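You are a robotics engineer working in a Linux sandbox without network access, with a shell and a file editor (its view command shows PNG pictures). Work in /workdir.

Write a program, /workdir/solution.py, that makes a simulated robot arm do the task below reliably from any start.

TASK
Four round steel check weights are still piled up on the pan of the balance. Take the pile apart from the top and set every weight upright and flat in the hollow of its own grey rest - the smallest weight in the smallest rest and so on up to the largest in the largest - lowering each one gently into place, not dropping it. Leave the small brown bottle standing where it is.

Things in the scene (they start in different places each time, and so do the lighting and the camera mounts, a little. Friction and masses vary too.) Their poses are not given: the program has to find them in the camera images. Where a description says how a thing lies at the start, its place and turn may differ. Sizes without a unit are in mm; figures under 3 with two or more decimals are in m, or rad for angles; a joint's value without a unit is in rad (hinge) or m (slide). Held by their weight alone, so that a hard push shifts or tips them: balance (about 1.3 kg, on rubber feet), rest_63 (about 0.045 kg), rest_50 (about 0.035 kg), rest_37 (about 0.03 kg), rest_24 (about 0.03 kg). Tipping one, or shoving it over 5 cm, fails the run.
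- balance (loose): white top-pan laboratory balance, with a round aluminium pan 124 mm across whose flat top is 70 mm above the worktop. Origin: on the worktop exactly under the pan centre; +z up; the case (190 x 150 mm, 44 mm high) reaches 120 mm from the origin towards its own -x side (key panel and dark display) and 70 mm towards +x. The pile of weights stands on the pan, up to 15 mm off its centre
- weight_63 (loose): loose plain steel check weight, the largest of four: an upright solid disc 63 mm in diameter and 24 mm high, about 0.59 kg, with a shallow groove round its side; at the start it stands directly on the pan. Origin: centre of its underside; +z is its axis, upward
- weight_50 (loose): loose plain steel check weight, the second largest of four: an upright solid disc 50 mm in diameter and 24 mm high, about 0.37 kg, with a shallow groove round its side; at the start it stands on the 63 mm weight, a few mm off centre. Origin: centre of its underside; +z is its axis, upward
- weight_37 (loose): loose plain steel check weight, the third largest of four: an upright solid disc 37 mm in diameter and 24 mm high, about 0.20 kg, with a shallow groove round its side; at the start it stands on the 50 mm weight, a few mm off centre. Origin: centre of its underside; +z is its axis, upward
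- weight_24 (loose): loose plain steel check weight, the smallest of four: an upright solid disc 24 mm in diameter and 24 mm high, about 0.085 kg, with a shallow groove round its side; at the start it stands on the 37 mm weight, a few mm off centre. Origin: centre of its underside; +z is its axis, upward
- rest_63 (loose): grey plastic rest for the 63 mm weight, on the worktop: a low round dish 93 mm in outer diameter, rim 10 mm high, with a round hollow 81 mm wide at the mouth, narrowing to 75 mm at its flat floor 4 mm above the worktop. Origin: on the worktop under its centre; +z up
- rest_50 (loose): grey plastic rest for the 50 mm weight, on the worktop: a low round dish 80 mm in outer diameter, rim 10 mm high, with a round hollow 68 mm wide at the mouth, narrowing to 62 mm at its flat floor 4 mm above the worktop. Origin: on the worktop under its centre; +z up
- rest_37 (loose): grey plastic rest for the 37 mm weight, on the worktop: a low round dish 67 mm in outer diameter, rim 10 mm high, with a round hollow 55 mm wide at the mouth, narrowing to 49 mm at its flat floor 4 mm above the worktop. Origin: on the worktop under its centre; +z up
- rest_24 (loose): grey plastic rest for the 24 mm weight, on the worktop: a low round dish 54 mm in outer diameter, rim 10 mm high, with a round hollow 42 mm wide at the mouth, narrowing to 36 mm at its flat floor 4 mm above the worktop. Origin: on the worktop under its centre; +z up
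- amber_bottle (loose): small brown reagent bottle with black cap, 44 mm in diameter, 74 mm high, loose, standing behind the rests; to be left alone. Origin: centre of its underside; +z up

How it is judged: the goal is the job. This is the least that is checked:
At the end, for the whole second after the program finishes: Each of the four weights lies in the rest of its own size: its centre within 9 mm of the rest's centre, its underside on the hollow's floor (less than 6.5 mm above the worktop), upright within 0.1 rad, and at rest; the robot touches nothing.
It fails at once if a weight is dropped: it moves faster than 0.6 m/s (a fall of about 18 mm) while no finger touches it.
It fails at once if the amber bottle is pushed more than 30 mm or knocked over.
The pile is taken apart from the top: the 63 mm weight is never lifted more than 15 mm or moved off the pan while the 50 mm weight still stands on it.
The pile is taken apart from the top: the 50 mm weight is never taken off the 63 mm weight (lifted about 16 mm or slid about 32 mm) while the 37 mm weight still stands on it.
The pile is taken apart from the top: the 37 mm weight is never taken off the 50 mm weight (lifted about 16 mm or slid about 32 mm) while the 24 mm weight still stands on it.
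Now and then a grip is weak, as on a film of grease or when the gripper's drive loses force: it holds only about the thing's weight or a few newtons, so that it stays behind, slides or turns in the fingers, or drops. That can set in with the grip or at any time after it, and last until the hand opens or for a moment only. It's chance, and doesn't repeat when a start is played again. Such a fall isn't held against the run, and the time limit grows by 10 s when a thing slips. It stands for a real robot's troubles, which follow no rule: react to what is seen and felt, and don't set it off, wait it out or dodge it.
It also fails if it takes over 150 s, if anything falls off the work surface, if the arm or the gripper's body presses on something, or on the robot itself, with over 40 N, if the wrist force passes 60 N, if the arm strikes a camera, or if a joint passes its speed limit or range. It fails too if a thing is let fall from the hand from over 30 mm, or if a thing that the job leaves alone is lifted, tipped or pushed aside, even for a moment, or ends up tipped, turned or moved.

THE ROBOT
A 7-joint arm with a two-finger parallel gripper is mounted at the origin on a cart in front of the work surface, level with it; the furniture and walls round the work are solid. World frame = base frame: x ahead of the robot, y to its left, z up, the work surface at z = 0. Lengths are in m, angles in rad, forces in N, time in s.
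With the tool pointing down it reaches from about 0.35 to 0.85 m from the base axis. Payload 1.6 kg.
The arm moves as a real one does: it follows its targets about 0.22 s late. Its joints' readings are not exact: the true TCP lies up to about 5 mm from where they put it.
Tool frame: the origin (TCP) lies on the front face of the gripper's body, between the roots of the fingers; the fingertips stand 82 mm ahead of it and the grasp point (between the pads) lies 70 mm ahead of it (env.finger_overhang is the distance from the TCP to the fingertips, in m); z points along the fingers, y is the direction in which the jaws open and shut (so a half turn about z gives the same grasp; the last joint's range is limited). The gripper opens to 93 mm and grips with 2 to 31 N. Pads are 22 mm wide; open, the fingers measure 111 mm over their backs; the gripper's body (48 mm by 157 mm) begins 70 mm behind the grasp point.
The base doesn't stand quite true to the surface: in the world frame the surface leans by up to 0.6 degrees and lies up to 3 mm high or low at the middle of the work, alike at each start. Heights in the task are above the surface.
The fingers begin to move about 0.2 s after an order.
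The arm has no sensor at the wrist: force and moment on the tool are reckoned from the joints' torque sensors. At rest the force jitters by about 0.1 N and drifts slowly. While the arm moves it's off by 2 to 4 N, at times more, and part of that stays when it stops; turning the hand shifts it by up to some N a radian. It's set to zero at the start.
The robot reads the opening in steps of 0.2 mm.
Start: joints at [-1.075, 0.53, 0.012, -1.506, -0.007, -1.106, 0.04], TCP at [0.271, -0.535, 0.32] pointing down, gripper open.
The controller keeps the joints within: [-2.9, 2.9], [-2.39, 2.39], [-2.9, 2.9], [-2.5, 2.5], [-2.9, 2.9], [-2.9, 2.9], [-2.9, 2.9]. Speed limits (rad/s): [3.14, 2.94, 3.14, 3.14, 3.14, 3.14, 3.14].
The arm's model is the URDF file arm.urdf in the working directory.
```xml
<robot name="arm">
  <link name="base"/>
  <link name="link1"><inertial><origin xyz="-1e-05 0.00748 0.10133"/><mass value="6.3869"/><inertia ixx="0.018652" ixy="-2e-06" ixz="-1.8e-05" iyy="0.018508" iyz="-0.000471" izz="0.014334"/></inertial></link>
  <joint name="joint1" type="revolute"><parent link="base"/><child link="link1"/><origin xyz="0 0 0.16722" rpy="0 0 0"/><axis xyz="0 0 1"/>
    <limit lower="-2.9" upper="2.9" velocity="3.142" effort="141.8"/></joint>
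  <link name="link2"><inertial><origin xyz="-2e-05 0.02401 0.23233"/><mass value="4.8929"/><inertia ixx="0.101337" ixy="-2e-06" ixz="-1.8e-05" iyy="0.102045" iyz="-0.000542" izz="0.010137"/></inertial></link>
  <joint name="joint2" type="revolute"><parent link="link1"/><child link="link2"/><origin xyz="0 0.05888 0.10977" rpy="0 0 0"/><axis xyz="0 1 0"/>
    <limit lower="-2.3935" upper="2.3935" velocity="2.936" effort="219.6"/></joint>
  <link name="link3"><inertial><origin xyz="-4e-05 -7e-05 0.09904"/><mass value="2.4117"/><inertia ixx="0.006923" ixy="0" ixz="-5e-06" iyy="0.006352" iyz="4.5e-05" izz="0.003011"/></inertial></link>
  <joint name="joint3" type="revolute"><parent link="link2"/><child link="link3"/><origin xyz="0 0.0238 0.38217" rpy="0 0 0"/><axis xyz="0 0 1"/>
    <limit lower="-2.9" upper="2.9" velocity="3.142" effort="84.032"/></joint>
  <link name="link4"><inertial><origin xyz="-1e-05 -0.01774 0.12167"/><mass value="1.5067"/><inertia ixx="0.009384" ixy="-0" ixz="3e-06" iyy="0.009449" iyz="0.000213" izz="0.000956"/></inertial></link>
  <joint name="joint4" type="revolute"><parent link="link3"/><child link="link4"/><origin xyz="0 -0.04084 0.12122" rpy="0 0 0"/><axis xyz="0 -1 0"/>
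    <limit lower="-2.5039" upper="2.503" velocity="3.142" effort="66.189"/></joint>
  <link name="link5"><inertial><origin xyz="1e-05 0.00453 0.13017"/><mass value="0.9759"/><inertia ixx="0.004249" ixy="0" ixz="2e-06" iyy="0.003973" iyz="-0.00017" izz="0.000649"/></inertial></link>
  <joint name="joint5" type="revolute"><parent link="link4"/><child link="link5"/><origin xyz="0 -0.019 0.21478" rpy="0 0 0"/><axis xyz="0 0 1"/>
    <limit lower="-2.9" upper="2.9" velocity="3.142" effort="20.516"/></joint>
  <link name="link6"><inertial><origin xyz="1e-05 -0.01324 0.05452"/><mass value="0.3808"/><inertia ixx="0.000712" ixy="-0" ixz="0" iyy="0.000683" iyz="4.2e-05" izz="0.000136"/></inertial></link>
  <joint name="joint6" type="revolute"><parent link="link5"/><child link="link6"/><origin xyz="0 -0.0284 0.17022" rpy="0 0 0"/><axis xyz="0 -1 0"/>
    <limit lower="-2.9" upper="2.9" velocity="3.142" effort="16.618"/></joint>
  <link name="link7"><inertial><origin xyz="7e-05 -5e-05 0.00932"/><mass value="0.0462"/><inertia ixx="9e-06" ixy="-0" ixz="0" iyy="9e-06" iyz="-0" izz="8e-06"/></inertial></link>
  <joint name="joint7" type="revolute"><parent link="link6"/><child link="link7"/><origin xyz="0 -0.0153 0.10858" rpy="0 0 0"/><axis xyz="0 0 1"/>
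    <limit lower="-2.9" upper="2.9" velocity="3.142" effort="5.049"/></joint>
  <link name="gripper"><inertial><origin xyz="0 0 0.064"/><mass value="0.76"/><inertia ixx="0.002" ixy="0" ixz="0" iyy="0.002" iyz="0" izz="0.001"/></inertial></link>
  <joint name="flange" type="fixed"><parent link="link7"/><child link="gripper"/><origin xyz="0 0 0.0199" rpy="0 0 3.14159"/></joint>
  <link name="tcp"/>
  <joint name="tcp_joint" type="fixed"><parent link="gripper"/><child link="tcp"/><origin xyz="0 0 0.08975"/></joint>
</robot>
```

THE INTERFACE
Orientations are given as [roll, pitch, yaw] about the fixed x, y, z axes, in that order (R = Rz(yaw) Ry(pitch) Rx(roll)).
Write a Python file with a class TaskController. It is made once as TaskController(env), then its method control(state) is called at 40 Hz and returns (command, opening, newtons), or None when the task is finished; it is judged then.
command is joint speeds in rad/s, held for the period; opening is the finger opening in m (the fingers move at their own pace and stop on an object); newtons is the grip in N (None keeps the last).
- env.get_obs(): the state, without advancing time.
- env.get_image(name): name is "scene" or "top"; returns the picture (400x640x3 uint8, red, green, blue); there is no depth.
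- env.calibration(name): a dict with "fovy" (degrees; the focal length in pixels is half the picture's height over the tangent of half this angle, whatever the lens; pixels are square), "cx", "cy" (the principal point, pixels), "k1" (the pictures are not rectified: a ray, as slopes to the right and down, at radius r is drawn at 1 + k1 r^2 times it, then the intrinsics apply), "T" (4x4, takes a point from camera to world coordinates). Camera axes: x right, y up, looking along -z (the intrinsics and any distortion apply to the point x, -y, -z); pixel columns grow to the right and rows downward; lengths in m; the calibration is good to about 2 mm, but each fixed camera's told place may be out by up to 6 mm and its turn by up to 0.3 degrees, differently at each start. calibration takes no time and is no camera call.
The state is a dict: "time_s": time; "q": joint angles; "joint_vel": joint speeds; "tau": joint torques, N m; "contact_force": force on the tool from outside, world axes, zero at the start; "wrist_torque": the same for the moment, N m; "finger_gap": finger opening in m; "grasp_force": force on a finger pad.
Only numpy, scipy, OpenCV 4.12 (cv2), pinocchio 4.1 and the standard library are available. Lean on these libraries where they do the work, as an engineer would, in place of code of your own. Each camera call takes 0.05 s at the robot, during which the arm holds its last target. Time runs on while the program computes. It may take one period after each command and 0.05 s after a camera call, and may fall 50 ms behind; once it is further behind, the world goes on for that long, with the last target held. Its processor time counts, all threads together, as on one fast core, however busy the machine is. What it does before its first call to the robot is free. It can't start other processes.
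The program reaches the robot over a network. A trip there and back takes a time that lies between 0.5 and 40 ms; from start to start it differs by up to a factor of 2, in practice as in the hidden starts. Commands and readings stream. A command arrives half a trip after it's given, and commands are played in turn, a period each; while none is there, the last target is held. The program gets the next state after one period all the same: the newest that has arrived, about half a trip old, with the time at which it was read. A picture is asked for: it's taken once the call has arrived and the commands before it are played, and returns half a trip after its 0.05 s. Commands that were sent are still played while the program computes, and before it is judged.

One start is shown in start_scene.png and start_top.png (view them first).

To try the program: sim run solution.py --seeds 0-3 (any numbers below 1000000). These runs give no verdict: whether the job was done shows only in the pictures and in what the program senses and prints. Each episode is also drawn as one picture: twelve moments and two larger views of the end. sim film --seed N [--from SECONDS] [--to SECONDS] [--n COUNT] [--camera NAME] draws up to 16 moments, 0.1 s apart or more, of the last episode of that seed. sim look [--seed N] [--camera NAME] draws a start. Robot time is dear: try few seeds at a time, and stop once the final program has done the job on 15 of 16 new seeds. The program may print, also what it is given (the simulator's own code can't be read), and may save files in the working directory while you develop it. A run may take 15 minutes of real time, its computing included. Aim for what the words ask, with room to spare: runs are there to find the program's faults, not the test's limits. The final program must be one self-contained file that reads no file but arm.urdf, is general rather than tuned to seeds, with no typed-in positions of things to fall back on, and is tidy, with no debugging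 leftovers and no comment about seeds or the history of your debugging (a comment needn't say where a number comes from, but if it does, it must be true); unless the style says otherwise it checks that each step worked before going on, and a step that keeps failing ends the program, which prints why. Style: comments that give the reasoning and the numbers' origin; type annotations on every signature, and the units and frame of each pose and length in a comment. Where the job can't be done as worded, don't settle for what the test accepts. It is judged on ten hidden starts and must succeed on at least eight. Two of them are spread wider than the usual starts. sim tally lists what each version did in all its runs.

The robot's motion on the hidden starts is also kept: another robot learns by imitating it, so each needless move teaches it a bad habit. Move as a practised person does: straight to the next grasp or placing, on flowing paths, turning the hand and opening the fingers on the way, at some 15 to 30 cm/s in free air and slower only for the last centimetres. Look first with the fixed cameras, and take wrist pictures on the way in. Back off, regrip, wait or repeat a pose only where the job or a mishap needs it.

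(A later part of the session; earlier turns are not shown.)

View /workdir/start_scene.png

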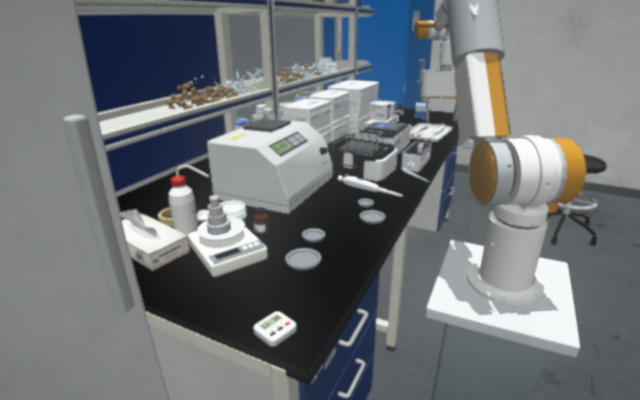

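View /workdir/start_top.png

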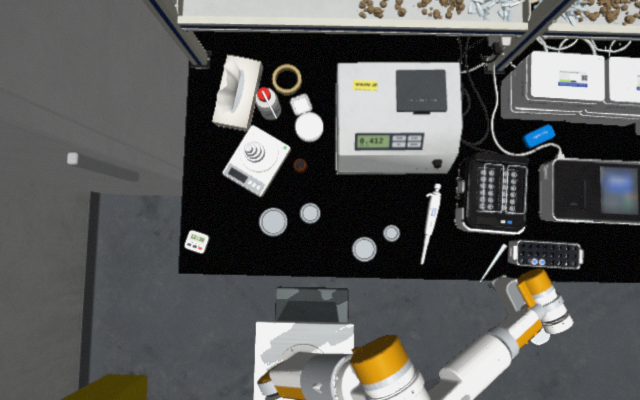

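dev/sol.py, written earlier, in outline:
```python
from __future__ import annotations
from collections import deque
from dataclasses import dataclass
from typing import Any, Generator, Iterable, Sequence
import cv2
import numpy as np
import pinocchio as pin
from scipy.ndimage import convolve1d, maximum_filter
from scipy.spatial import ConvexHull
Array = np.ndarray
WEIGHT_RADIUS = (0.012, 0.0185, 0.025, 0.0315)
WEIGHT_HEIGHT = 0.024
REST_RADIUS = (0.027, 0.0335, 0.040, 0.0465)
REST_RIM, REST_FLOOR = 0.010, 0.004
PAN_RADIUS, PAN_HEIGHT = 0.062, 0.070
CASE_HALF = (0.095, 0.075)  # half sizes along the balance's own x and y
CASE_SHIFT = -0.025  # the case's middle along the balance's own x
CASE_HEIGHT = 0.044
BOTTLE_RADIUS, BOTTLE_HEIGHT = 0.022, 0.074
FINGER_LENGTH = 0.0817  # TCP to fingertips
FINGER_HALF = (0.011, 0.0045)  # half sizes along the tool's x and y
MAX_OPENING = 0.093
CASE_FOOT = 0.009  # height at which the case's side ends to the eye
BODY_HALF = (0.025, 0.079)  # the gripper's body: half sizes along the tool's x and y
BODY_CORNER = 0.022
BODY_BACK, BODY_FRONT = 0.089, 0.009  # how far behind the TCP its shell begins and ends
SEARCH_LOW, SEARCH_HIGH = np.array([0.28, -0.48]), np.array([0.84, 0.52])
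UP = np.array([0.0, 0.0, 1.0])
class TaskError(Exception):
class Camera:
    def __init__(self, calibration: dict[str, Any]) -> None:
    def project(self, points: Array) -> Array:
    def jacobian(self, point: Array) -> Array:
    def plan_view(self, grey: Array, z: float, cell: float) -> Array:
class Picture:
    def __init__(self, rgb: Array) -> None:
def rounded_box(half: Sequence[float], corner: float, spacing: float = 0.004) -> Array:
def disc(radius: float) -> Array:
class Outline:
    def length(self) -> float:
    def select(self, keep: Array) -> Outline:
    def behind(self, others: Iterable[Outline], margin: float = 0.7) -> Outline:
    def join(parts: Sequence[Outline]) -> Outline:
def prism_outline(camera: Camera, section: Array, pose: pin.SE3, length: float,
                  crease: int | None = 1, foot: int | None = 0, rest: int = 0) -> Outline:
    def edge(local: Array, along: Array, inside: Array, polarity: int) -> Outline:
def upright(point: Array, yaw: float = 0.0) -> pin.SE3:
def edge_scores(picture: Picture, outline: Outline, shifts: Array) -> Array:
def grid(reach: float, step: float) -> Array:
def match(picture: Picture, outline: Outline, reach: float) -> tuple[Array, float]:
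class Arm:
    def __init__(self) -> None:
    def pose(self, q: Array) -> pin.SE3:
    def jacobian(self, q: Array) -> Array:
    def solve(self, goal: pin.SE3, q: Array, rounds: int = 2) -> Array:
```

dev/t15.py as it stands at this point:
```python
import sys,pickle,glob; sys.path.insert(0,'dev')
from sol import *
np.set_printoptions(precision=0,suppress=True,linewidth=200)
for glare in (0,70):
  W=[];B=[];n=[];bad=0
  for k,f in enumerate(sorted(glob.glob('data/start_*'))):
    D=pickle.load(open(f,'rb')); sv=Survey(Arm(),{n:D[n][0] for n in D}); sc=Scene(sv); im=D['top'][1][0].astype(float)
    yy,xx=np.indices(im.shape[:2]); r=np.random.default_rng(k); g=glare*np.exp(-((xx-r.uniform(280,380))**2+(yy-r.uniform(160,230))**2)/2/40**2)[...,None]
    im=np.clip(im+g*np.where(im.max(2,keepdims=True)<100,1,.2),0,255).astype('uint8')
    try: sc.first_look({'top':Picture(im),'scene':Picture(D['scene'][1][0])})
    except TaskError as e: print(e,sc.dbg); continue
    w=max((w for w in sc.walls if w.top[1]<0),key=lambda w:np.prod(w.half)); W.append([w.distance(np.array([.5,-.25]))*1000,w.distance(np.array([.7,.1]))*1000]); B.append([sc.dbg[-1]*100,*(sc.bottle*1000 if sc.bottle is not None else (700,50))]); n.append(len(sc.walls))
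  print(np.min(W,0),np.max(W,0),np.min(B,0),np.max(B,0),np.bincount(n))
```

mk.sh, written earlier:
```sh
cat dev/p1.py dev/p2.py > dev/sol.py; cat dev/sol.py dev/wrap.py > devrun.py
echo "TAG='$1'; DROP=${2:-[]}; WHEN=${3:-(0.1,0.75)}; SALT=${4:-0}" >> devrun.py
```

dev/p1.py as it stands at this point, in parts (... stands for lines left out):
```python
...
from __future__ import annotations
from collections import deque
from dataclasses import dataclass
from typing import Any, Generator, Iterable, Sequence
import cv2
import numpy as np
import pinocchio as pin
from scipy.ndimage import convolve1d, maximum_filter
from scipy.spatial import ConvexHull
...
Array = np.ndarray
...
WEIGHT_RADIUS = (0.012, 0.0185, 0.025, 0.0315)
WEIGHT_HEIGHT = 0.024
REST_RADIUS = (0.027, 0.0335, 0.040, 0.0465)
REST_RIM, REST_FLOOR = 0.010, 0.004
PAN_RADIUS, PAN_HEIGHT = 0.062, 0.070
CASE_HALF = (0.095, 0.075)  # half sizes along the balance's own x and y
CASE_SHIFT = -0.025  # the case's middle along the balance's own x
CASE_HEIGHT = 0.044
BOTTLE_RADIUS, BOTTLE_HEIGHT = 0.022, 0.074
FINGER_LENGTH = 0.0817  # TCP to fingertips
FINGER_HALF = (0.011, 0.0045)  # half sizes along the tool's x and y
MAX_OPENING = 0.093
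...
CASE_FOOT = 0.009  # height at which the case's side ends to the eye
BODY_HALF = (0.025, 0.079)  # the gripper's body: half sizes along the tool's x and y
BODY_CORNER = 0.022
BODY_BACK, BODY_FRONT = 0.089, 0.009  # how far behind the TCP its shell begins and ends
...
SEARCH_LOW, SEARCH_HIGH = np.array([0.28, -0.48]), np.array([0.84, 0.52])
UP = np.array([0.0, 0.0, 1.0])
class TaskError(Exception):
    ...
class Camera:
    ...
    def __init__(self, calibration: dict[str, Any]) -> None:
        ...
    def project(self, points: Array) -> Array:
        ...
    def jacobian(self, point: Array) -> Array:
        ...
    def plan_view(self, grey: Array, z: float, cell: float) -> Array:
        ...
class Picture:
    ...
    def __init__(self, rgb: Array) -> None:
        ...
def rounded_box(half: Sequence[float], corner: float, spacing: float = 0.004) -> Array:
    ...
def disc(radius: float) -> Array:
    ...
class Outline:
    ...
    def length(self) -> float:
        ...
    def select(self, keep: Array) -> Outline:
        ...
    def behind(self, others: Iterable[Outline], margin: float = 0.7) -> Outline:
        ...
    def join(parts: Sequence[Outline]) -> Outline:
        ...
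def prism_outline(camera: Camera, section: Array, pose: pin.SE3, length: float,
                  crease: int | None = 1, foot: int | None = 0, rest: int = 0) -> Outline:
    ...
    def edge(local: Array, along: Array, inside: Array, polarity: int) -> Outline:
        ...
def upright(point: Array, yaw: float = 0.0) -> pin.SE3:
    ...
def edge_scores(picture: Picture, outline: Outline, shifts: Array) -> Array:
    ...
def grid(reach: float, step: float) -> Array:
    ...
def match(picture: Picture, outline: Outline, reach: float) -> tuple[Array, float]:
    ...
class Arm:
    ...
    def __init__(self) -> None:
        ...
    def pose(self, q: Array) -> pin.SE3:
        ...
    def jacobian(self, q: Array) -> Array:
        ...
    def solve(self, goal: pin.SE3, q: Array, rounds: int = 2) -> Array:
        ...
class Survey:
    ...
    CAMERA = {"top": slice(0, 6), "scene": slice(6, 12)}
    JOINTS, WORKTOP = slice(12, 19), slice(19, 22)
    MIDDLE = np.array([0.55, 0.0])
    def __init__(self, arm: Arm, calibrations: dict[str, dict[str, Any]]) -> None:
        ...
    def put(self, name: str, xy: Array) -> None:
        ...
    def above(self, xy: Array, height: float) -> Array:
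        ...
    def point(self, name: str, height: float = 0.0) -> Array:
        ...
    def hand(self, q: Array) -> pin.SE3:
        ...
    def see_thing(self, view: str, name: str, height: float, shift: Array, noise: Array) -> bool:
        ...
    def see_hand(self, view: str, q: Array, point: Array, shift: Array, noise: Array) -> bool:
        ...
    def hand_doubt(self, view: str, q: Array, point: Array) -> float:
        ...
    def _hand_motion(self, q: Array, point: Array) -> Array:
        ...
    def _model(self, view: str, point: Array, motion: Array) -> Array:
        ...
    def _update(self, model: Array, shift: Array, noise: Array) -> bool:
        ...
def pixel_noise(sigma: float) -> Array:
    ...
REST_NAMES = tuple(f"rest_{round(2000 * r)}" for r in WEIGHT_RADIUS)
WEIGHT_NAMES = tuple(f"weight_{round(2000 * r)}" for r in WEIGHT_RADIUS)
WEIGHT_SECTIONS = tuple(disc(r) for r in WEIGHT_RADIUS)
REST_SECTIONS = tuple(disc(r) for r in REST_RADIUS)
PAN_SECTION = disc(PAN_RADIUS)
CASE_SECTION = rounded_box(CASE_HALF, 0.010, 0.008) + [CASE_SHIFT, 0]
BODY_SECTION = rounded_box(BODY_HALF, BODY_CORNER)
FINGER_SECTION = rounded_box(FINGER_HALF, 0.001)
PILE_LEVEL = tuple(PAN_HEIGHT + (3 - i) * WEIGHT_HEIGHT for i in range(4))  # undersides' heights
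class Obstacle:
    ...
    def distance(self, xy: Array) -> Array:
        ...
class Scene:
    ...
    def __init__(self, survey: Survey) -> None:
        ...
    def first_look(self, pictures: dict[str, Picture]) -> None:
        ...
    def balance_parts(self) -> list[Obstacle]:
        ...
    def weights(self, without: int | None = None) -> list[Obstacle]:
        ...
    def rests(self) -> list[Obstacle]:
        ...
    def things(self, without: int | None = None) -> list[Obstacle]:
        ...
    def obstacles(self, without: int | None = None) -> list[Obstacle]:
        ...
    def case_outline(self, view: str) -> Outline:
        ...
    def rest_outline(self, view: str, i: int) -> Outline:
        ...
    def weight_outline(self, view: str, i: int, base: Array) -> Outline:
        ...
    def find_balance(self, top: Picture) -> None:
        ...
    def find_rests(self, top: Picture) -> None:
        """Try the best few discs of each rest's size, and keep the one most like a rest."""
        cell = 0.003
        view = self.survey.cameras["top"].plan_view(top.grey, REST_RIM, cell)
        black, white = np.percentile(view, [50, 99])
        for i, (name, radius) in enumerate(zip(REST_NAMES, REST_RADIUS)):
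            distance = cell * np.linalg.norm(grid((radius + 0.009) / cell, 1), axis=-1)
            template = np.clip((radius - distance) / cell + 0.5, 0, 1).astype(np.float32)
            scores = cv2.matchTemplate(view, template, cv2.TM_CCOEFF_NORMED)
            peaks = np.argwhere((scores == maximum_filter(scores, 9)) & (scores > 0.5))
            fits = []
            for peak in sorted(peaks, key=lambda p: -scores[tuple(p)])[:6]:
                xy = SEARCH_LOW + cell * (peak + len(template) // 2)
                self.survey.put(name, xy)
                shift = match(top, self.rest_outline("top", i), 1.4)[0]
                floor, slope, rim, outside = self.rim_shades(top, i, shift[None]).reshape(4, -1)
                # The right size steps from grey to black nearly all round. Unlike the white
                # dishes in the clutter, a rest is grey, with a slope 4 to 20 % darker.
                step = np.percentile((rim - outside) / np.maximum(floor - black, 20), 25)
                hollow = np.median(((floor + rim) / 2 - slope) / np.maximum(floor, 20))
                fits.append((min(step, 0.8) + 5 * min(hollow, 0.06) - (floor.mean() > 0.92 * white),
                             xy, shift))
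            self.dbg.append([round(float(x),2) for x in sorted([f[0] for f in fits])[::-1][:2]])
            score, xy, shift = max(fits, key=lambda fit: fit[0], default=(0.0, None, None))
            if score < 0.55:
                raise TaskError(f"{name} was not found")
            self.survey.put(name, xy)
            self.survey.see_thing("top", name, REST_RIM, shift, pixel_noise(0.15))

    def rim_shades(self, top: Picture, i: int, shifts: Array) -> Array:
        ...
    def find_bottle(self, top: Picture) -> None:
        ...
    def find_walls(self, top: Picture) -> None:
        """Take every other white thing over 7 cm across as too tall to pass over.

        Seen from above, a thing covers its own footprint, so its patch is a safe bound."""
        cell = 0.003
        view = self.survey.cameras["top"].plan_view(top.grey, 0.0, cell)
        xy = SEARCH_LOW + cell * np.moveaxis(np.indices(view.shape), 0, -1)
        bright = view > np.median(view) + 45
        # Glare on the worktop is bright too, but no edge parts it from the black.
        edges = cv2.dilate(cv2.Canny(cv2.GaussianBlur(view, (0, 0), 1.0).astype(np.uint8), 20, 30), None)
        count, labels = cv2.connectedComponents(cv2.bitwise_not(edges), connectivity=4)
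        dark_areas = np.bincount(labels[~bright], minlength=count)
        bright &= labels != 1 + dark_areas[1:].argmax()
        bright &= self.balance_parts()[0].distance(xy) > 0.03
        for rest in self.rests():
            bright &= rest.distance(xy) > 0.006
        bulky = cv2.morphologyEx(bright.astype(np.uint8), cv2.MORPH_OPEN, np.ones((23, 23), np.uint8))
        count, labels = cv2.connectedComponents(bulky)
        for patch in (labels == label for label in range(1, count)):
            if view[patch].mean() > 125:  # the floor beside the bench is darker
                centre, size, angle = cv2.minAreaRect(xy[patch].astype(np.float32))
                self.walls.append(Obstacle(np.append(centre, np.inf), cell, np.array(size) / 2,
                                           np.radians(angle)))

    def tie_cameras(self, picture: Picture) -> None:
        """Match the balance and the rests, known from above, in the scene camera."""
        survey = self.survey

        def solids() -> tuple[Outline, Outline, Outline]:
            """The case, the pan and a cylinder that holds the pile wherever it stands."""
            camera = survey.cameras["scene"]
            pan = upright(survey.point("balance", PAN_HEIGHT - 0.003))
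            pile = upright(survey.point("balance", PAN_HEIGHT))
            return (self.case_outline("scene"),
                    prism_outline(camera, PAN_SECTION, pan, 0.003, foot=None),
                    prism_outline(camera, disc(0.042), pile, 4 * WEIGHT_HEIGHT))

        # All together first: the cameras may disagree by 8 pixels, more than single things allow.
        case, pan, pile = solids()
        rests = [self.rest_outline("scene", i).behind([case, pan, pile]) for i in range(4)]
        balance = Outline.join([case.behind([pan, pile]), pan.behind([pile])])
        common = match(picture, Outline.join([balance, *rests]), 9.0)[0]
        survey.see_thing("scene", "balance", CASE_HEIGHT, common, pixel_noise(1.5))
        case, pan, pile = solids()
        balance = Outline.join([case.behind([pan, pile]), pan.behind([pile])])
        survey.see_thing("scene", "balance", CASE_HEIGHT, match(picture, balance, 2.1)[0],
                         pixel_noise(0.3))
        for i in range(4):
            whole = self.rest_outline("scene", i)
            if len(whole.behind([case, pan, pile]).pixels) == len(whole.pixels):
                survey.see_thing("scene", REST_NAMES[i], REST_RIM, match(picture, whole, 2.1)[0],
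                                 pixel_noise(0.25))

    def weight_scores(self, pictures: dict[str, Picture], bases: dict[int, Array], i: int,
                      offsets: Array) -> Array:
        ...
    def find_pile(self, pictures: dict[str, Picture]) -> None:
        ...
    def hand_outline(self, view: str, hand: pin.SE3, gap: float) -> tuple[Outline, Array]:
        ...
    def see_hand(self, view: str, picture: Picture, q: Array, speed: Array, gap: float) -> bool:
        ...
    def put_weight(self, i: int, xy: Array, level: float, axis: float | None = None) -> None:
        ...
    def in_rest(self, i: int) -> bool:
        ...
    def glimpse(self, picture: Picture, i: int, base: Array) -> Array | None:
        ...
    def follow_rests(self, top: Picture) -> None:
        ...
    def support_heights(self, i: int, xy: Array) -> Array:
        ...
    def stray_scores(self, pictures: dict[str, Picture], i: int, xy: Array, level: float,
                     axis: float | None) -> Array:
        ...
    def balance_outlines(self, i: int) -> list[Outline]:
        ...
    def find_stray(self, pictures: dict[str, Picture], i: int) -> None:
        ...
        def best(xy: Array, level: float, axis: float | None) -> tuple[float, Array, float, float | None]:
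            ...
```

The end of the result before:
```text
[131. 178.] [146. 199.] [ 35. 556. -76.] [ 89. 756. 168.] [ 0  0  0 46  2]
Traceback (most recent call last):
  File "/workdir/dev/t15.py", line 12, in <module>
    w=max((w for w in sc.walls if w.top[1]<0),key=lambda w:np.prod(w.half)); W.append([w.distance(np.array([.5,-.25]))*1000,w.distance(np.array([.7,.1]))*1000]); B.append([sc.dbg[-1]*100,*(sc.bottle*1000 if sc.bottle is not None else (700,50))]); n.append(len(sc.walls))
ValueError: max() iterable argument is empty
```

```bash
cd /workdir; cat > dev/t16.py <<'E'
import sys,pickle,glob; sys.path.insert(0,'dev')
from sol import *
L=[]
for k,f in enumerate(sorted(glob.glob('data/start_*'))):
    D=pickle.load(open(f,'rb')); sv=Survey(Arm(),{n:D[n][0] for n in D}); sc=Scene(sv); im=D['top'][1][0].astype(float)
    yy,xx=np.indices(im.shape[:2]); r=np.random.default_rng(k); g=70*np.exp(-((xx-r.uniform(280,380))**2+(yy-r.uniform(160,230))**2)/2/40**2)[...,None]
    im=np.clip(im+g*np.where(im.max(2,keepdims=True)<100,1,.2),0,255).astype('uint8')
    try: sc.first_look({'top':Picture(im),'scene':Picture(D['scene'][1][0])})
    except TaskError as e: print(k,e); continue
    d=min([w.distance(np.array([.5,-.25])) for w in sc.walls]+[1]); e=min([w.distance(np.array([.6,-.05])) for w in sc.walls]+[1])
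    if not(.125<d<.15 and .04<e<.07):
        print(k,d,e); v=sv.cameras['top'].plan_view(Picture(im).grey,0,.003)
        ed=cv2.dilate(cv2.Canny(cv2.GaussianBlur(v,(0,0),1.0).astype(np.uint8),20,30),None); L.append(np.hstack([v.astype('uint8'),ed]))
if L: cv2.imwrite('z.png',cv2.resize(np.vstack(L[:4]),None,fx=2,fy=2))
E
python3 dev/t16.py
```

View /workdir/z.png

```text
19 0.200000009059906 0.1098051442630383
24 0.33565763702963924 0.1579005809632829
29 rest_63 was not found
30 0.150518506964091 0.06944444170020674
```

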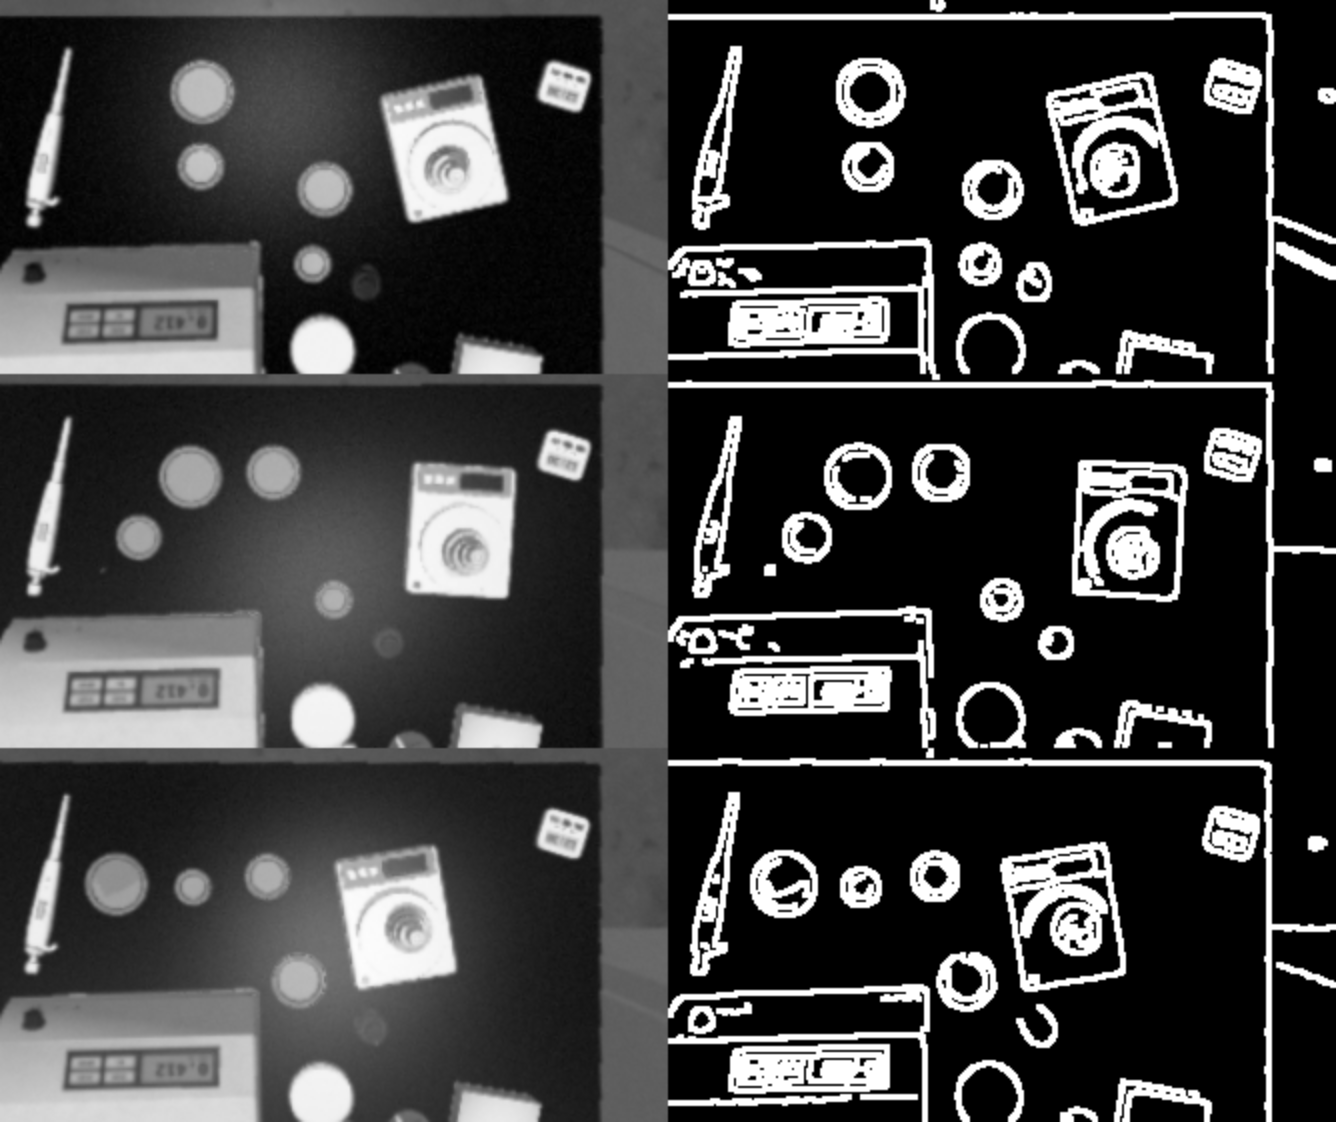

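```bash
cd /workdir; python3 - <<'E'
s=open('dev/p1.py').read()
a=s.index('        bright = view > np.median'); b=s.index('    def tie_cameras')
s=s[:a]+'''        # Glare can make the worktop as bright as a shaded thing, so it is told by its edges:
        # it is the largest area that none crosses.
        edges = cv2.dilate(cv2.Canny(cv2.GaussianBlur(view, (0, 0), 1.0).astype(np.uint8), 20, 30), None)
        areas = cv2.connectedComponents(cv2.bitwise_not(edges), connectivity=4)[1]
        covered = areas != 1 + np.bincount(areas.ravel())[1:].argmax()
        covered &= self.balance_parts()[0].distance(xy) > 0.03
        for rest in self.rests():
            covered &= rest.distance(xy) > 0.006
        bulky = cv2.morphologyEx(covered.astype(np.uint8), cv2.MORPH_OPEN, np.ones((23, 23), np.uint8),
                                 borderType=cv2.BORDER_CONSTANT, borderValue=0)
        count, labels = cv2.connectedComponents(bulky)
        for patch in (labels == label for label in range(1, count)):
            if np.percentile(view[patch], 90) > 140:  # the floor beside the bench is darker
                centre, size, angle = cv2.minAreaRect(xy[patch].astype(np.float32))
                self.walls.append(Obstacle(np.append(centre, np.inf), 0.0, np.array(size) / 2,
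                                           np.radians(angle)))

'''+s[b:]
s=s.replace("if score < 0.55:","if score < 0.5:")
open('dev/p1.py','w').write(s)
E
sh mk.sh e; python3 dev/t15.py; python3 dev/t16.py
cat > dev/final.py <<'E'
import re
s=open('dev/sol.py').read()
s=re.sub(r"\n +self\.dbg[^\n]*","",s)
open('solution.py','w').write(s)
E
python3 dev/final.py; cat solution.py
```

```text
[131. 178.] [143. 193.] [ 35. 556. -76.] [ 89. 756. 168.] [ 0  0 45  3]
[128. 181.] [218. 254.] [ 35. 556. -76.] [ 89. 756. 168.] [ 0  0 45  3]
24 0.21799999475479126 0.1543923653521017
"""Take a pile of four check weights off a balance and set each one in its own rest.

The cameras and the arm disagree by up to 15 mm, and a weight has 6 mm of play in its rest.
So the outlines of the rests, the balance, the weights and the robot's own hand are matched in
both pictures, and one Kalman filter estimates their places together with the errors of the
cameras and of the joint readings. The last millimetres of each placing are done by touch.

Lengths are in m, angles in rad, forces in N and times in s. Places are in the world frame
unless a comment says otherwise; a "height" is measured from the worktop.
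"""
from __future__ import annotations

from collections import deque
from dataclasses import dataclass
from typing import Any, Generator, Iterable, Sequence

import cv2
import numpy as np
import pinocchio as pin
from scipy.ndimage import convolve1d, maximum_filter
from scipy.spatial import ConvexHull

cv2.setNumThreads(1)  # processor time is charged for all threads together

Array = np.ndarray

# --- Sizes from the task description (m). Weights and rests are indexed smallest first. ---
WEIGHT_RADIUS = (0.012, 0.0185, 0.025, 0.0315)
WEIGHT_HEIGHT = 0.024
REST_RADIUS = (0.027, 0.0335, 0.040, 0.0465)
REST_RIM, REST_FLOOR = 0.010, 0.004
PAN_RADIUS, PAN_HEIGHT = 0.062, 0.070
CASE_HALF = (0.095, 0.075)  # half sizes along the balance's own x and y
CASE_SHIFT = -0.025  # the case's middle along the balance's own x
CASE_HEIGHT = 0.044
BOTTLE_RADIUS, BOTTLE_HEIGHT = 0.022, 0.074
FINGER_LENGTH = 0.0817  # TCP to fingertips
FINGER_HALF = (0.011, 0.0045)  # half sizes along the tool's x and y
MAX_OPENING = 0.093
# Measured in pictures (m).
CASE_FOOT = 0.009  # height at which the case's side ends to the eye
BODY_HALF = (0.025, 0.079)  # the gripper's body: half sizes along the tool's x and y
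BODY_CORNER = 0.022
BODY_BACK, BODY_FRONT = 0.089, 0.009  # how far behind the TCP its shell begins and ends

# The part of the worktop that is searched (world x, y in m): the arm's reach in front of it.
SEARCH_LOW, SEARCH_HIGH = np.array([0.28, -0.48]), np.array([0.84, 0.52])
UP = np.array([0.0, 0.0, 1.0])


class TaskError(Exception):
    """A step failed for good; the message says why."""


# ------------------------------------------------------------------ cameras and outlines
class Camera:
    """Pinhole camera with one radial distortion term."""

    def __init__(self, calibration: dict[str, Any]) -> None:
        focal = 200.0 / np.tan(np.radians(calibration["fovy"]) / 2)  # pixels; 400 rows
        self.focal, self.k1 = focal, calibration["k1"]
        self.centre = np.array([calibration["cx"], calibration["cy"]])  # pixels
        pose = np.asarray(calibration["T"], float)
        self.origin = pose[:3, 3].copy()  # m, world
        self.axes = pose[:3, :3] * [1, -1, -1]  # columns: right, down, ahead, in the world

    def project(self, points: Array) -> Array:
        """Pixels (column, row) of world points (m)."""
        local = (points - self.origin) @ self.axes
        slope = local[..., :2] / local[..., 2:]
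        return self.centre + self.focal * slope * (1 + self.k1 * (slope**2).sum(-1, keepdims=True))

    def jacobian(self, point: Array) -> Array:
        """Pixels per m of world motion of a point (2 x 3)."""
        return (self.project(point + 1e-4 * np.eye(3)) - self.project(point)).T / 1e-4

    def plan_view(self, grey: Array, z: float, cell: float) -> Array:
        """The searched area resampled on the plane z (m); rows run along x, columns along y."""
        x, y = np.meshgrid(*map(np.arange, SEARCH_LOW, SEARCH_HIGH, (cell, cell)), indexing="ij")
        pixels = self.project(np.stack([x, y, np.full_like(x, z)], -1)).astype(np.float32)
        return cv2.remap(grey, pixels, None, cv2.INTER_LINEAR, borderMode=cv2.BORDER_REPLICATE)


class Picture:
    """A camera picture with its brightness gradient."""

    def __init__(self, rgb: Array) -> None:
        self.rgb = rgb
        self.grey = cv2.cvtColor(rgb, cv2.COLOR_RGB2GRAY).astype(np.float32)
        # Grey levels per pixel, to the right and down.
        self.gradient = cv2.merge([cv2.Scharr(self.grey, -1, 1, 0, scale=1 / 32),
                                   cv2.Scharr(self.grey, -1, 0, 1, scale=1 / 32)])


def rounded_box(half: Sequence[float], corner: float, spacing: float = 0.004) -> Array:
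    """Anticlockwise points (m) about `spacing` apart round a rectangle with round corners."""
    angle = np.linspace(0, 2 * np.pi, 64, endpoint=False) + np.pi / 64
    ray = np.stack([np.cos(angle), np.sin(angle)], -1)
    ring = corner * ray + np.sign(ray) * (np.asarray(half) - corner)
    ring = np.vstack([ring, ring[:1]])
    arc = np.r_[0, np.cumsum(np.linalg.norm(np.diff(ring, axis=0), axis=1))]
    at = np.linspace(0, arc[-1], max(24, int(arc[-1] / spacing)), endpoint=False)
    return np.stack([np.interp(at, arc, ring[:, 0]), np.interp(at, arc, ring[:, 1])], -1)


def disc(radius: float) -> Array:
    """Anticlockwise points (m) round a circle."""
    return rounded_box((radius, radius), radius)


@dataclass
class Outline:
    """Edge samples in a picture."""

    pixels: Array  # (n, 2)
    normals: Array  # (n, 2) outward; the length is the length of edge (pixels) of the sample
    polarity: Array  # (n,) +1: brighter inside, -1: brighter outside, 0: either

    def length(self) -> float:
        """In pixels."""
        return float(np.linalg.norm(self.normals, axis=1).sum())

    def select(self, keep: Array) -> Outline:
        return Outline(self.pixels[keep], self.normals[keep], self.polarity[keep])

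    def behind(self, others: Iterable[Outline], margin: float = 0.7) -> Outline:
        """What is left when nearer convex things, grown by `margin` pixels, hide their part."""
        keep = np.ones(len(self.pixels), bool)
        for other in others:
            hull = cv2.convexHull(other.pixels.astype(np.float32))
            keep &= [cv2.pointPolygonTest(hull, tuple(p), True) < -margin for p in self.pixels]
        return self.select(keep)

    @staticmethod
    def join(parts: Sequence[Outline]) -> Outline:
        return Outline(np.vstack([p.pixels for p in parts]), np.vstack([p.normals for p in parts]),
                       np.concatenate([p.polarity for p in parts]))


def prism_outline(camera: Camera, section: Array, pose: pin.SE3, length: float,
                  crease: int | None = 1, foot: int | None = 0, rest: int = 0) -> Outline:
    """Visible edges of a convex `section` (m) drawn out by `length` (m) along the z of `pose`.

    `pose` is in the world frame. The last arguments are polarities (None leaves the edge out):
    of the crease between the visible end and the side, of the side's far rim, and of the rest.
    """
    eye = pose.actInv(camera.origin)
    step = (np.roll(section, -1, 0) - np.roll(section, 1, 0)) / 2
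    facing = ((eye[:2] - section) * step[:, ::-1] * [1, -1]).sum(1) > 0
    near, far = (length, 0.0) if eye[2] > length / 2 else (0.0, length)

    def edge(local: Array, along: Array, inside: Array, polarity: int) -> Outline:
        """Samples `local` with tangents `along` and a point `inside` (m, prism's frame)."""
        start, end, inner = (camera.project(p @ pose.rotation.T + pose.translation)
                             for p in (local - along / 2, local + along / 2, inside))
        pixels, normals = (start + end) / 2, (end - start)[:, ::-1] * [1, -1]
        normals *= np.sign(((pixels - inner) * normals).sum(1, keepdims=True))
        return Outline(pixels, normals, np.full(len(pixels), polarity))

    parts = []
    for z, keep, polarity in ((near, ~facing, rest), (near, facing, crease), (far, facing, foot)):
        if polarity is not None:
            parts.append(edge(np.insert(section[keep], 2, z, 1), np.insert(step[keep], 2, 0, 1),
                              z * UP, polarity))
    count = max(2, round(length / 0.004))
    levels = (np.arange(count)[:, None] + 0.5) * length / count * UP
    for i in np.flatnonzero(facing != np.roll(facing, 1)):
        rim = np.append((section[i] + section[i - 1]) / 2, 0)
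        parts.append(edge(levels + rim, length / count * UP, levels, rest))
    return Outline.join(parts)


def upright(point: Array, yaw: float = 0.0) -> pin.SE3:
    """World pose at `point` (m), turned by `yaw` (rad) about the vertical."""
    return pin.SE3(pin.rpy.rpyToMatrix(0.0, 0.0, yaw), np.asarray(point, float))


def edge_scores(picture: Picture, outline: Outline, shifts: Array) -> Array:
    """For each shift (pixels) of the outline: how much of its length (pixels) lies on edges.

    The gradient is compressed so that a few strong edges of the background do not outvote
    the many faint ones of the thing itself; 4 levels per pixel is about twice the noise.
    """
    at = (shifts.reshape(-1, 1, 2) + outline.pixels).astype(np.float32)
    gradient = cv2.remap(picture.gradient, at, None, cv2.INTER_CUBIC)
    length = np.linalg.norm(outline.normals, axis=1).astype(np.float32) + 1e-6
    nx, ny = (outline.normals.T / length).astype(np.float32)
    across = -(gradient[..., 0] * nx + gradient[..., 1] * ny)
    along = gradient[..., 0] * ny - gradient[..., 1] * nx
    across = np.where(outline.polarity == 0, np.abs(across), across * outline.polarity.astype(np.float32))
    size = across**2 + along**2 + 16
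    return ((across * np.abs(across) / size**0.75) @ length).reshape(shifts.shape[:-1])


def grid(reach: float, step: float) -> Array:
    """Square grid of offsets (n, n, 2) about zero."""
    ticks = step * np.arange(-np.ceil(reach / step), np.ceil(reach / step) + 1)
    return np.stack(np.meshgrid(ticks, ticks, indexing="ij"), -1)


def match(picture: Picture, outline: Outline, reach: float) -> tuple[Array, float]:
    """The outline's best shift within `reach` (pixels), and its score per pixel of length."""
    best, score = np.zeros(2), 0.0
    for shifts in (grid(reach, 0.7), grid(0.6, 0.2), grid(0.1, 0.05)):
        scores = edge_scores(picture, outline, best + shifts)
        best, score = best + shifts.reshape(-1, 2)[scores.argmax()], scores.max()
    return best, float(score / outline.length())


# ------------------------------------------------------------------ arm model
class Arm:
    """Kinematics of the point midway between the fingertips, in the tool's orientation."""

    def __init__(self) -> None:
        self.model = pin.buildModelFromUrdf("arm.urdf")
        tcp = self.model.frames[self.model.getFrameId("tcp")]
        self.frame = self.model.addFrame(pin.Frame(
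            "tips", tcp.parentJoint, tcp.placement * upright(FINGER_LENGTH * UP),
            pin.FrameType.OP_FRAME))
        self.data = self.model.createData()

    def pose(self, q: Array) -> pin.SE3:
        """World pose (m) of the fingertips for joint angles q (rad)."""
        pin.framesForwardKinematics(self.model, self.data, q)
        return self.data.oMf[self.frame].copy()

    def jacobian(self, q: Array) -> Array:
        """World twist of the fingertips (m, rad) per rad of each joint."""
        return pin.computeFrameJacobian(self.model, self.data, q, self.frame,
                                        pin.LOCAL_WORLD_ALIGNED)

    def solve(self, goal: pin.SE3, q: Array, rounds: int = 2) -> Array:
        """Joint angles near q (rad) for a world pose; the spare freedom keeps the elbow up."""
        for _ in range(rounds):
            now, jacobian = self.pose(q), self.jacobian(q)
            error = np.r_[goal.translation - now.translation,
                          pin.log3(goal.rotation @ now.rotation.T)]
            drift = np.zeros(7)
            drift[2] = -0.03 * q[2]
            step = drift + np.linalg.lstsq(jacobian, error - jacobian @ drift, rcond=1e-3)[0]
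            q = q + step / max(1.0, np.abs(step).max() / 0.4)
        return q


# ------------------------------------------------------------------ the estimate
class Survey:
    """Kalman filter over the errors of the cameras and the arm and the places of the things.

    State: each camera's shift (m) and turn (rad) in the world frame, the joint reading errors
    (rad), the worktop's z at MIDDLE (m) and its two slopes, then world x, y (m) of each thing.
    """

    CAMERA = {"top": slice(0, 6), "scene": slice(6, 12)}
    JOINTS, WORKTOP = slice(12, 19), slice(19, 22)
    MIDDLE = np.array([0.55, 0.0])

    def __init__(self, arm: Arm, calibrations: dict[str, dict[str, Any]]) -> None:
        self.arm, self.calibrations = arm, calibrations
        self.cameras = {name: Camera(c) for name, c in calibrations.items()}
        # Standard deviations: a little over half the bounds in the task description.
        # 2.5 mrad at each joint moves the fingertips by about 3 mm in all.
        camera = [0.004] * 3 + [0.003] * 3
        self.cov = np.diag(np.r_[camera, camera, [0.0025] * 7, 0.002, 0.006, 0.006] ** 2)
        self.state = np.zeros(len(self.cov))
        self.slots: dict[str, slice] = {}

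    def put(self, name: str, xy: Array) -> None:
        """Start a thing afresh near world xy (m), leaving its exact place to the pictures."""
        if name not in self.slots:
            self.slots[name] = slice(len(self.state), len(self.state) + 2)
            self.state, self.cov = np.pad(self.state, (0, 2)), np.pad(self.cov, (0, 2))
        slot = self.slots[name]
        self.state[slot] = xy
        self.cov[slot], self.cov[:, slot] = 0, 0
        self.cov[slot, slot] = 0.03**2 * np.eye(2)

    def above(self, xy: Array, height: float) -> Array:
        """World point (m) at a height over the worktop at world xy."""
        return np.append(xy, height + self.state[self.WORKTOP] @ np.r_[1, xy - self.MIDDLE])

    def point(self, name: str, height: float = 0.0) -> Array:
        """World point (m) on a thing's axis at a height over the worktop."""
        return self.above(self.state[self.slots[name]], height)

    def hand(self, q: Array) -> pin.SE3:
        """True world pose (m) of the fingertips for joint readings q (rad)."""
        return self.arm.pose(q + self.state[self.JOINTS])

    def see_thing(self, view: str, name: str, height: float, shift: Array, noise: Array) -> bool:
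        """Take in that a thing's point at `height` (m) is seen `shift` pixels from expected."""
        point = self.point(name, height)
        motion = np.zeros((3, len(self.state)))
        motion[:2, self.slots[name]] = np.eye(2)
        motion[2, self.WORKTOP] = np.r_[1, point[:2] - self.MIDDLE]
        return self._update(self._model(view, point, motion), shift, noise)

    def see_hand(self, view: str, q: Array, point: Array, shift: Array, noise: Array) -> bool:
        """The same for a world point (m) fixed to the hand, at joint readings q (rad)."""
        return self._update(self._model(view, point, self._hand_motion(q, point)), shift, noise)
< truncated lines 303-1008 >
...        yield
        yield from self.wait(settle)

    def room(self, point: Array, i: int, yaws: Array, width: float) -> Array:
        """Room (m; 22 mm is enough) round the hand at each yaw (rad), as it takes weight i by a
        `width` (m) with the fingertips at `point` (m, world)."""
        fingers = np.array([-1, 1]) * (width / 2 + 0.008)
        room = np.full(len(yaws), 0.022)
        for obstacle in self.scene.obstacles(i) + self.scene.walls:
            if obstacle.top[2] > point[2] + FINGER_LENGTH - 0.015:
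                room = np.minimum(room, body_clearance(obstacle, point[:2], yaws))
        for obstacle in self.scene.things(i) + self.scene.rests() + self.scene.walls:
            if obstacle.top[2] > point[2] - 0.002:  # the fingers need only half as much
                room = np.minimum(room, 2 * clearance_of(obstacle, point[:2], yaws, fingers, 0.012))
        return room

    def free_yaw(self, point: Array, i: int, preferred: float) -> float:
        """The yaw (rad) nearest `preferred` that leaves room, fingertips at `point` (m, world)."""
        yaws = np.array(sorted(np.radians(np.arange(-90, 91, 5)), key=lambda yaw: abs(yaw - preferred)))
        return float(yaws[self.room(point, i, yaws, 2 * WEIGHT_RADIUS[i]).argmax()])

    # --- looking
    def picture(self, view: str) -> Picture:
        picture = Picture(self.env.get_image(view))
        self.state = self.env.get_obs()
        return picture

    def look_at_hand(self, view: str) -> bool:
        if view == "top" and self.pose[3] < -0.9:  # the forearm hides the end that is matched
            return False
        picture, state = self.picture(view), self.state
        q = state["q"] - EXPOSURE_AGE * state["joint_vel"]
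        return self.scene.see_hand(view, picture, q, state["joint_vel"], state["finger_gap"])

    # --- the steps
    def run(self) -> Steps:
        self.scene.first_look({view: self.picture(view) for view in ("top", "scene")})
        for i in range(4):
            yield from self.move_weight(i)
        yield from self.rise_clear()

    def move_weight(self, i: int) -> Steps:
        """Bring weight i to its rest, finding it again after each mishap."""
        for _ in range(ATTEMPTS):
            if self.scene.axis[i] is None:
                point = self.survey.point(WEIGHT_NAMES[i], self.scene.level[i] + GRIP_LEVEL)
                seat = self.survey.point(REST_NAMES[i], REST_FLOOR + GRIP_LEVEL)
                yaw = self.free_yaw(point, i, self.free_yaw(seat, i, 0.0))
                if (yield from self.fetch(i, GRIP_LEVEL, yaw, 2 * WEIGHT_RADIUS[i])):
                    yield from self.deliver(i)
                else:
                    yield from self.search(i)
            else:
                yield from self.stand_up(i)
                yield from self.search(i)
            if self.scene.in_rest(i):
                return
        raise TaskError(f"{WEIGHT_NAMES[i]} was not in its rest after {ATTEMPTS} attempts")

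    def fetch(self, i: int, depth: float, yaw: float, width: float) -> Steps:
        """Grip weight i by a `width` (m) at a world yaw (rad), the fingertips `depth` (m) over
        what it stands on. Returns whether it is in the fingers."""
        # Until the cameras have seen the hand its height is in doubt, so aim 8 mm high.
        looks = [] if self.hand_seen else ["top", "scene"]
        seen: list[bool] = []

        def goal() -> Array:
            height = self.scene.level[i] + depth + (0.008 if looks else 0.0)
            return self.commanded(self.survey.point(WEIGHT_NAMES[i], height), yaw)

        start, end, opening = self.pose, goal(), width + 0.02
        if np.linalg.norm((end - start)[:4]) < 0.008:  # the fingers are round it already
            self.steer(end, 6)
        else:
            self.path = plan_path(start, end, self.scene.obstacles(), self.scene.walls,
                                  opening / 2 + 0.01, 0.025 if looks else 0.012, 26 if looks else 20)
        while len(self.path):
            if np.linalg.norm((self.pose - start)[:3]) > 0.015:  # clear of the last weight
                self.opening = opening
            # From above while it is over the black worktop, from the side as it slows down.
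            if looks and (np.linalg.norm((end - self.pose)[:2]) < 0.16 if looks[0] == "top"
                          else len(self.path) < 8):
                seen.append(self.look_at_hand(looks.pop(0)))
                self.steer(goal())
            if self.push() > 8.0:  # a finger has landed on something
                self.recoil()
                yield from self.finish_path()
                return False
            yield
        self.hand_seen = self.hand_seen or sum(seen) == 2
        yield from self.wait(0.15)  # with the fingers' own 0.2 s, this lets the arm arrive
        self.opening, self.force, self.width = 0.0, GRIP_FORCE[i], width
        yield from self.wait(0.2)
        self.look_at_hand("scene")
        gaps: deque[float] = deque(maxlen=8)
        for _ in range(2 * RATE):
            gaps.append(self.state["finger_gap"])
            if self.state["grasp_force"] > 0.7 * self.force or (len(gaps) == 8 and np.ptp(gaps) < 3e-4):
                break
            yield
        return abs(self.state["finger_gap"] - width) < 0.004

    def deliver(self, i: int) -> Steps:
        """Carry weight i to its rest, and leave the scene knowing where it ended up."""
        level, grip, yaw = self.scene.level[i], self.tips(), self.pose[3]
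        depth = grip[2] - self.survey.point(WEIGHT_NAMES[i], level)[2]
        seat = self.survey.point(REST_NAMES[i], REST_FLOOR + depth - 0.001)
        self.plan_carry(i, seat, self.free_yaw(seat, i, yaw))
        outcome = yield from self.lower(i, seat, may_abort=True)
        if outcome == "seated":  # the rim would have stopped it 6 mm higher
            yield from self.release(look=i < 3)
            self.scene.put_weight(i, seat[:2], REST_FLOOR)
            return
        if outcome == "weak":  # put it back, to grip it anew
            self.halt()
            self.steer(self.commanded(grip, yaw), 8 + round(abs(self.tips()[2] - grip[2]) / 0.025 * RATE))
            outcome = yield from self.lower(i, grip)
            if outcome != "lost":
                yield from self.release()
                return
        tips = self.tips()
        yield from self.release()
        yield from self.rise_clear()
        # Most often it has stayed where it stood, or stands in its rest.
        for place, height in ((grip, level), (seat, REST_FLOOR)):
            if np.linalg.norm(tips - place) < 0.04:
                xy = self.scene.glimpse(self.picture("scene"), i, self.survey.above(place[:2], height))
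                if xy is not None:
                    self.scene.put_weight(i, xy, height)
                    if place is grip or self.scene.in_rest(i):
                        return
        yield from self.search(i)

    def plan_carry(self, i: int, point: Array, yaw: float) -> None:
        """Set out with weight i for a fingertip `point` (m, world) and a world yaw (rad)."""
        # A weight can slide 14 mm down the pads and still be held; it must clear things then too.
        self.path = plan_path(self.pose, self.commanded(point + 0.001 * UP, yaw),
                              self.scene.obstacles(i), self.scene.walls, WEIGHT_RADIUS[i] + 0.009,
                              GRIP_LEVEL + 0.022, 34, low=True)

    def holding(self) -> bool:
        """The fingers are told to shut, so they do if the weight has left them."""
        return self.state["finger_gap"] > self.width - 0.003

    def lower(self, i: int, point: Array, may_abort: bool = False) -> Steps:
        """Follow the path and go on down until weight i stands, as it should with the
        fingertips at `point` (m, world).

        Returns "seated" if it stood at that height, "unsure" if at another, "lost" if it left
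        the fingers, and, if `may_abort`, "weak" if the grip gave way before the hand had left.
        """
        start = self.pose
        free_lift = None  # upward force (N) before a touch that came too early
        while True:
            offset = self.tips() - point
            if not self.holding():
                self.recoil()
                return "lost"
            if (may_abort and self.state["grasp_force"] < 0.5 * self.force
                    and np.linalg.norm((self.pose - start)[:2]) < 0.005):
                return "weak"
            if free_lift is not None:
                if offset[2] < 0.001 or self.lift[-1] - free_lift > 25.0:
                    break
            elif len(self.path) < RATE and np.linalg.norm(offset[:2]) < 0.008 and offset[2] < 0.025:
                if self.push() > (4.0 if len(self.path) else 2.5):
                    self.halt()
                    if offset[2] < 0.003:
                        return "seated"
                    # It hangs low or askew, or has met the rim: ease the grip and press on
                    # slowly, so that it slides back up the pads and comes to lie flat.
                    free_lift, self.force = float(np.median(self.lift)), 0.5 * GRIP_FORCE[i]
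                elif offset[2] < -0.0035 and not len(self.path):  # the fingertips near the rim
                    break
            if not len(self.path):
                # The arm gives about 1 mm under 10 N and stops 0.2 s late, so creep at 6 mm/s;
                # twice that once the eased grip limits the force.
                self.pose = self.pose - [0, 0, (0.006 if free_lift is None else 0.012) / RATE, 0, 0]
                if self.pose[2] < point[2] - 0.02:
                    break
            yield
        self.halt()
        return "unsure"

    def release(self, look: bool = False) -> Steps:
        """Open the fingers; the 0.2 s they take to start can serve for a look at the hand."""
        self.opening = self.width + 0.016
        yield from self.wait(0.1)
        if look:
            self.look_at_hand("top")
            self.look_at_hand("scene")
        for _ in range(2 * RATE):
            if self.state["finger_gap"] > self.width + 0.004:
                return
            yield
        raise TaskError("the fingers did not open")

    def rise_clear(self) -> Steps:
        """Rise until the fingertips are 2 cm over the weights, in their rests or nearby."""
        yield from self.finish_path()
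        tops = [thing.top[2] for thing in self.scene.weights() if thing.distance(self.pose[:2]) < 0.03]
        goal = self.pose.copy()
        goal[2] = max(goal[2], max([REST_FLOOR + WEIGHT_HEIGHT, *tops]) + 0.02)
        self.steer(goal, stroke_ticks(goal[2] - self.pose[2], RISE_SPEED))
        yield from self.finish_path(0.3)

    def search(self, i: int) -> Steps:
        """Move the arm out of the cameras' way and find weight i, wherever it went."""
        if self.opening == 0.0:
            self.width = min(self.state["finger_gap"], MAX_OPENING - 0.016)
            yield from self.release()
        self.path = plan_path(self.pose, self.lookout, self.scene.obstacles(), self.scene.walls,
                              0.05, 0.03, 8)
        yield from self.finish_path(0.2)
        self.scene.find_stray({view: self.picture(view) for view in ("top", "scene")}, i)

    def free_spot(self, i: int) -> Array:
        """World x, y (m) on the worktop with room for weight i and a hand leaning towards -y."""
        # Near the robot, where the leaning wrist is within reach and over the open worktop.
        spots = np.array([0.42, -0.02]) + grid(0.12, 0.01).reshape(-1, 2) * [0.3, 1.0]
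        room = np.full(len(spots), 0.03)
        for rest in self.scene.rests():
            room = np.minimum(room, rest.distance(spots) - WEIGHT_RADIUS[i] - 0.017)
        for thing in self.scene.things(i) + self.scene.walls:
            room = np.minimum(room, thing.distance(spots) - WEIGHT_RADIUS[i] - 0.017)
            reach = 0.12 if thing.top[2] < CASE_HEIGHT - 0.006 else 0.3  # the hand rises as it leans
            for lean in np.arange(0.0 if thing.top[2] > PAN_HEIGHT + 0.01 else 0.08, reach, 0.02):
                room = np.minimum(room, body_clearance(thing, spots - [0, lean], np.array(np.pi / 2)))
        if room.max() < -0.005:
            raise TaskError(f"there is no room to stand {WEIGHT_NAMES[i]} up")
        near = np.linalg.norm(spots - self.pose[:2], axis=1)
        return spots[(room - 0.01 * near).argmax()]

    def stand_up(self, i: int) -> Steps:
        """Take a weight that lies on its side, tilt it on a free spot and let it down on its end.

        If the fingers can't get at its sides, it is taken by its ends and only moved there."""
        radius, axis = WEIGHT_RADIUS[i], self.scene.axis[i]
        depth = radius - SIDE_GRIP
        point = self.survey.point(WEIGHT_NAMES[i], self.scene.level[i] + depth)
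        yaws = (np.array([axis, axis + np.pi / 2]) + np.pi / 2) % np.pi - np.pi / 2
        by_sides = self.room(point, i, yaws[:1], 2 * radius)[0]
        by_ends = self.room(point, i, yaws[1:], WEIGHT_HEIGHT)[0]
        tilting = by_sides >= min(0.002, by_ends)
        if not (yield from self.fetch(i, depth, *((yaws[0], 2 * radius) if tilting
                                                  else (yaws[1], WEIGHT_HEIGHT)))):
            return
        spot = self.free_spot(i)
        if not tilting:
            point = self.survey.above(spot, depth)
            self.plan_carry(i, point, self.free_yaw(point, i, self.pose[3]))
            yield from self.lower(i, point)
            yield from self.release()
            self.scene.put_weight(i, spot, 0.0, axis)
            return
        # It most likely toppled forwards, so the end away from the balance goes on top. At a yaw
        # of +90 degrees and a negative tilt, the tool's +x end rises.
        away = (point - self.survey.point("balance"))[:2]
        side = 1.0 if away @ [np.cos(yaws[0]), np.sin(yaws[0])] > 0 else -1.0
        # The lowest point of the tilted weight's rim, from the fingertips.
        drop = (WEIGHT_HEIGHT / 2 * np.sin(STAND_TILT) + (radius - SIDE_GRIP) * np.cos(STAND_TILT))
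        point = self.survey.above(spot, drop)
        over = self.commanded(point + 0.04 * UP, side * np.pi / 2)
        tilted = self.commanded(point + 0.02 * UP, side * np.pi / 2, -side * STAND_TILT)
        self.path = plan_path(self.pose, over, self.scene.obstacles(i), self.scene.walls,
                              radius + 0.009, depth + 0.022, 8, low=True)
        self.path = np.vstack([self.path, over + stroke(60)[:, None] * (tilted - over),
                               tilted - stroke(30)[:, None] * [0, 0, 0.018, 0, 0]])
        yield from self.lower(i, point)
        yield from self.release()
        self.scene.put_weight(i, spot, 0.0)
        yield from self.finish_path()
        self.steer(self.pose + [0, 0, 0.05, 0, 0], 30)
        yield from self.finish_path()
        self.steer(self.pose * [1, 1, 1, 1, 0], 56)
        yield from self.finish_path()
```

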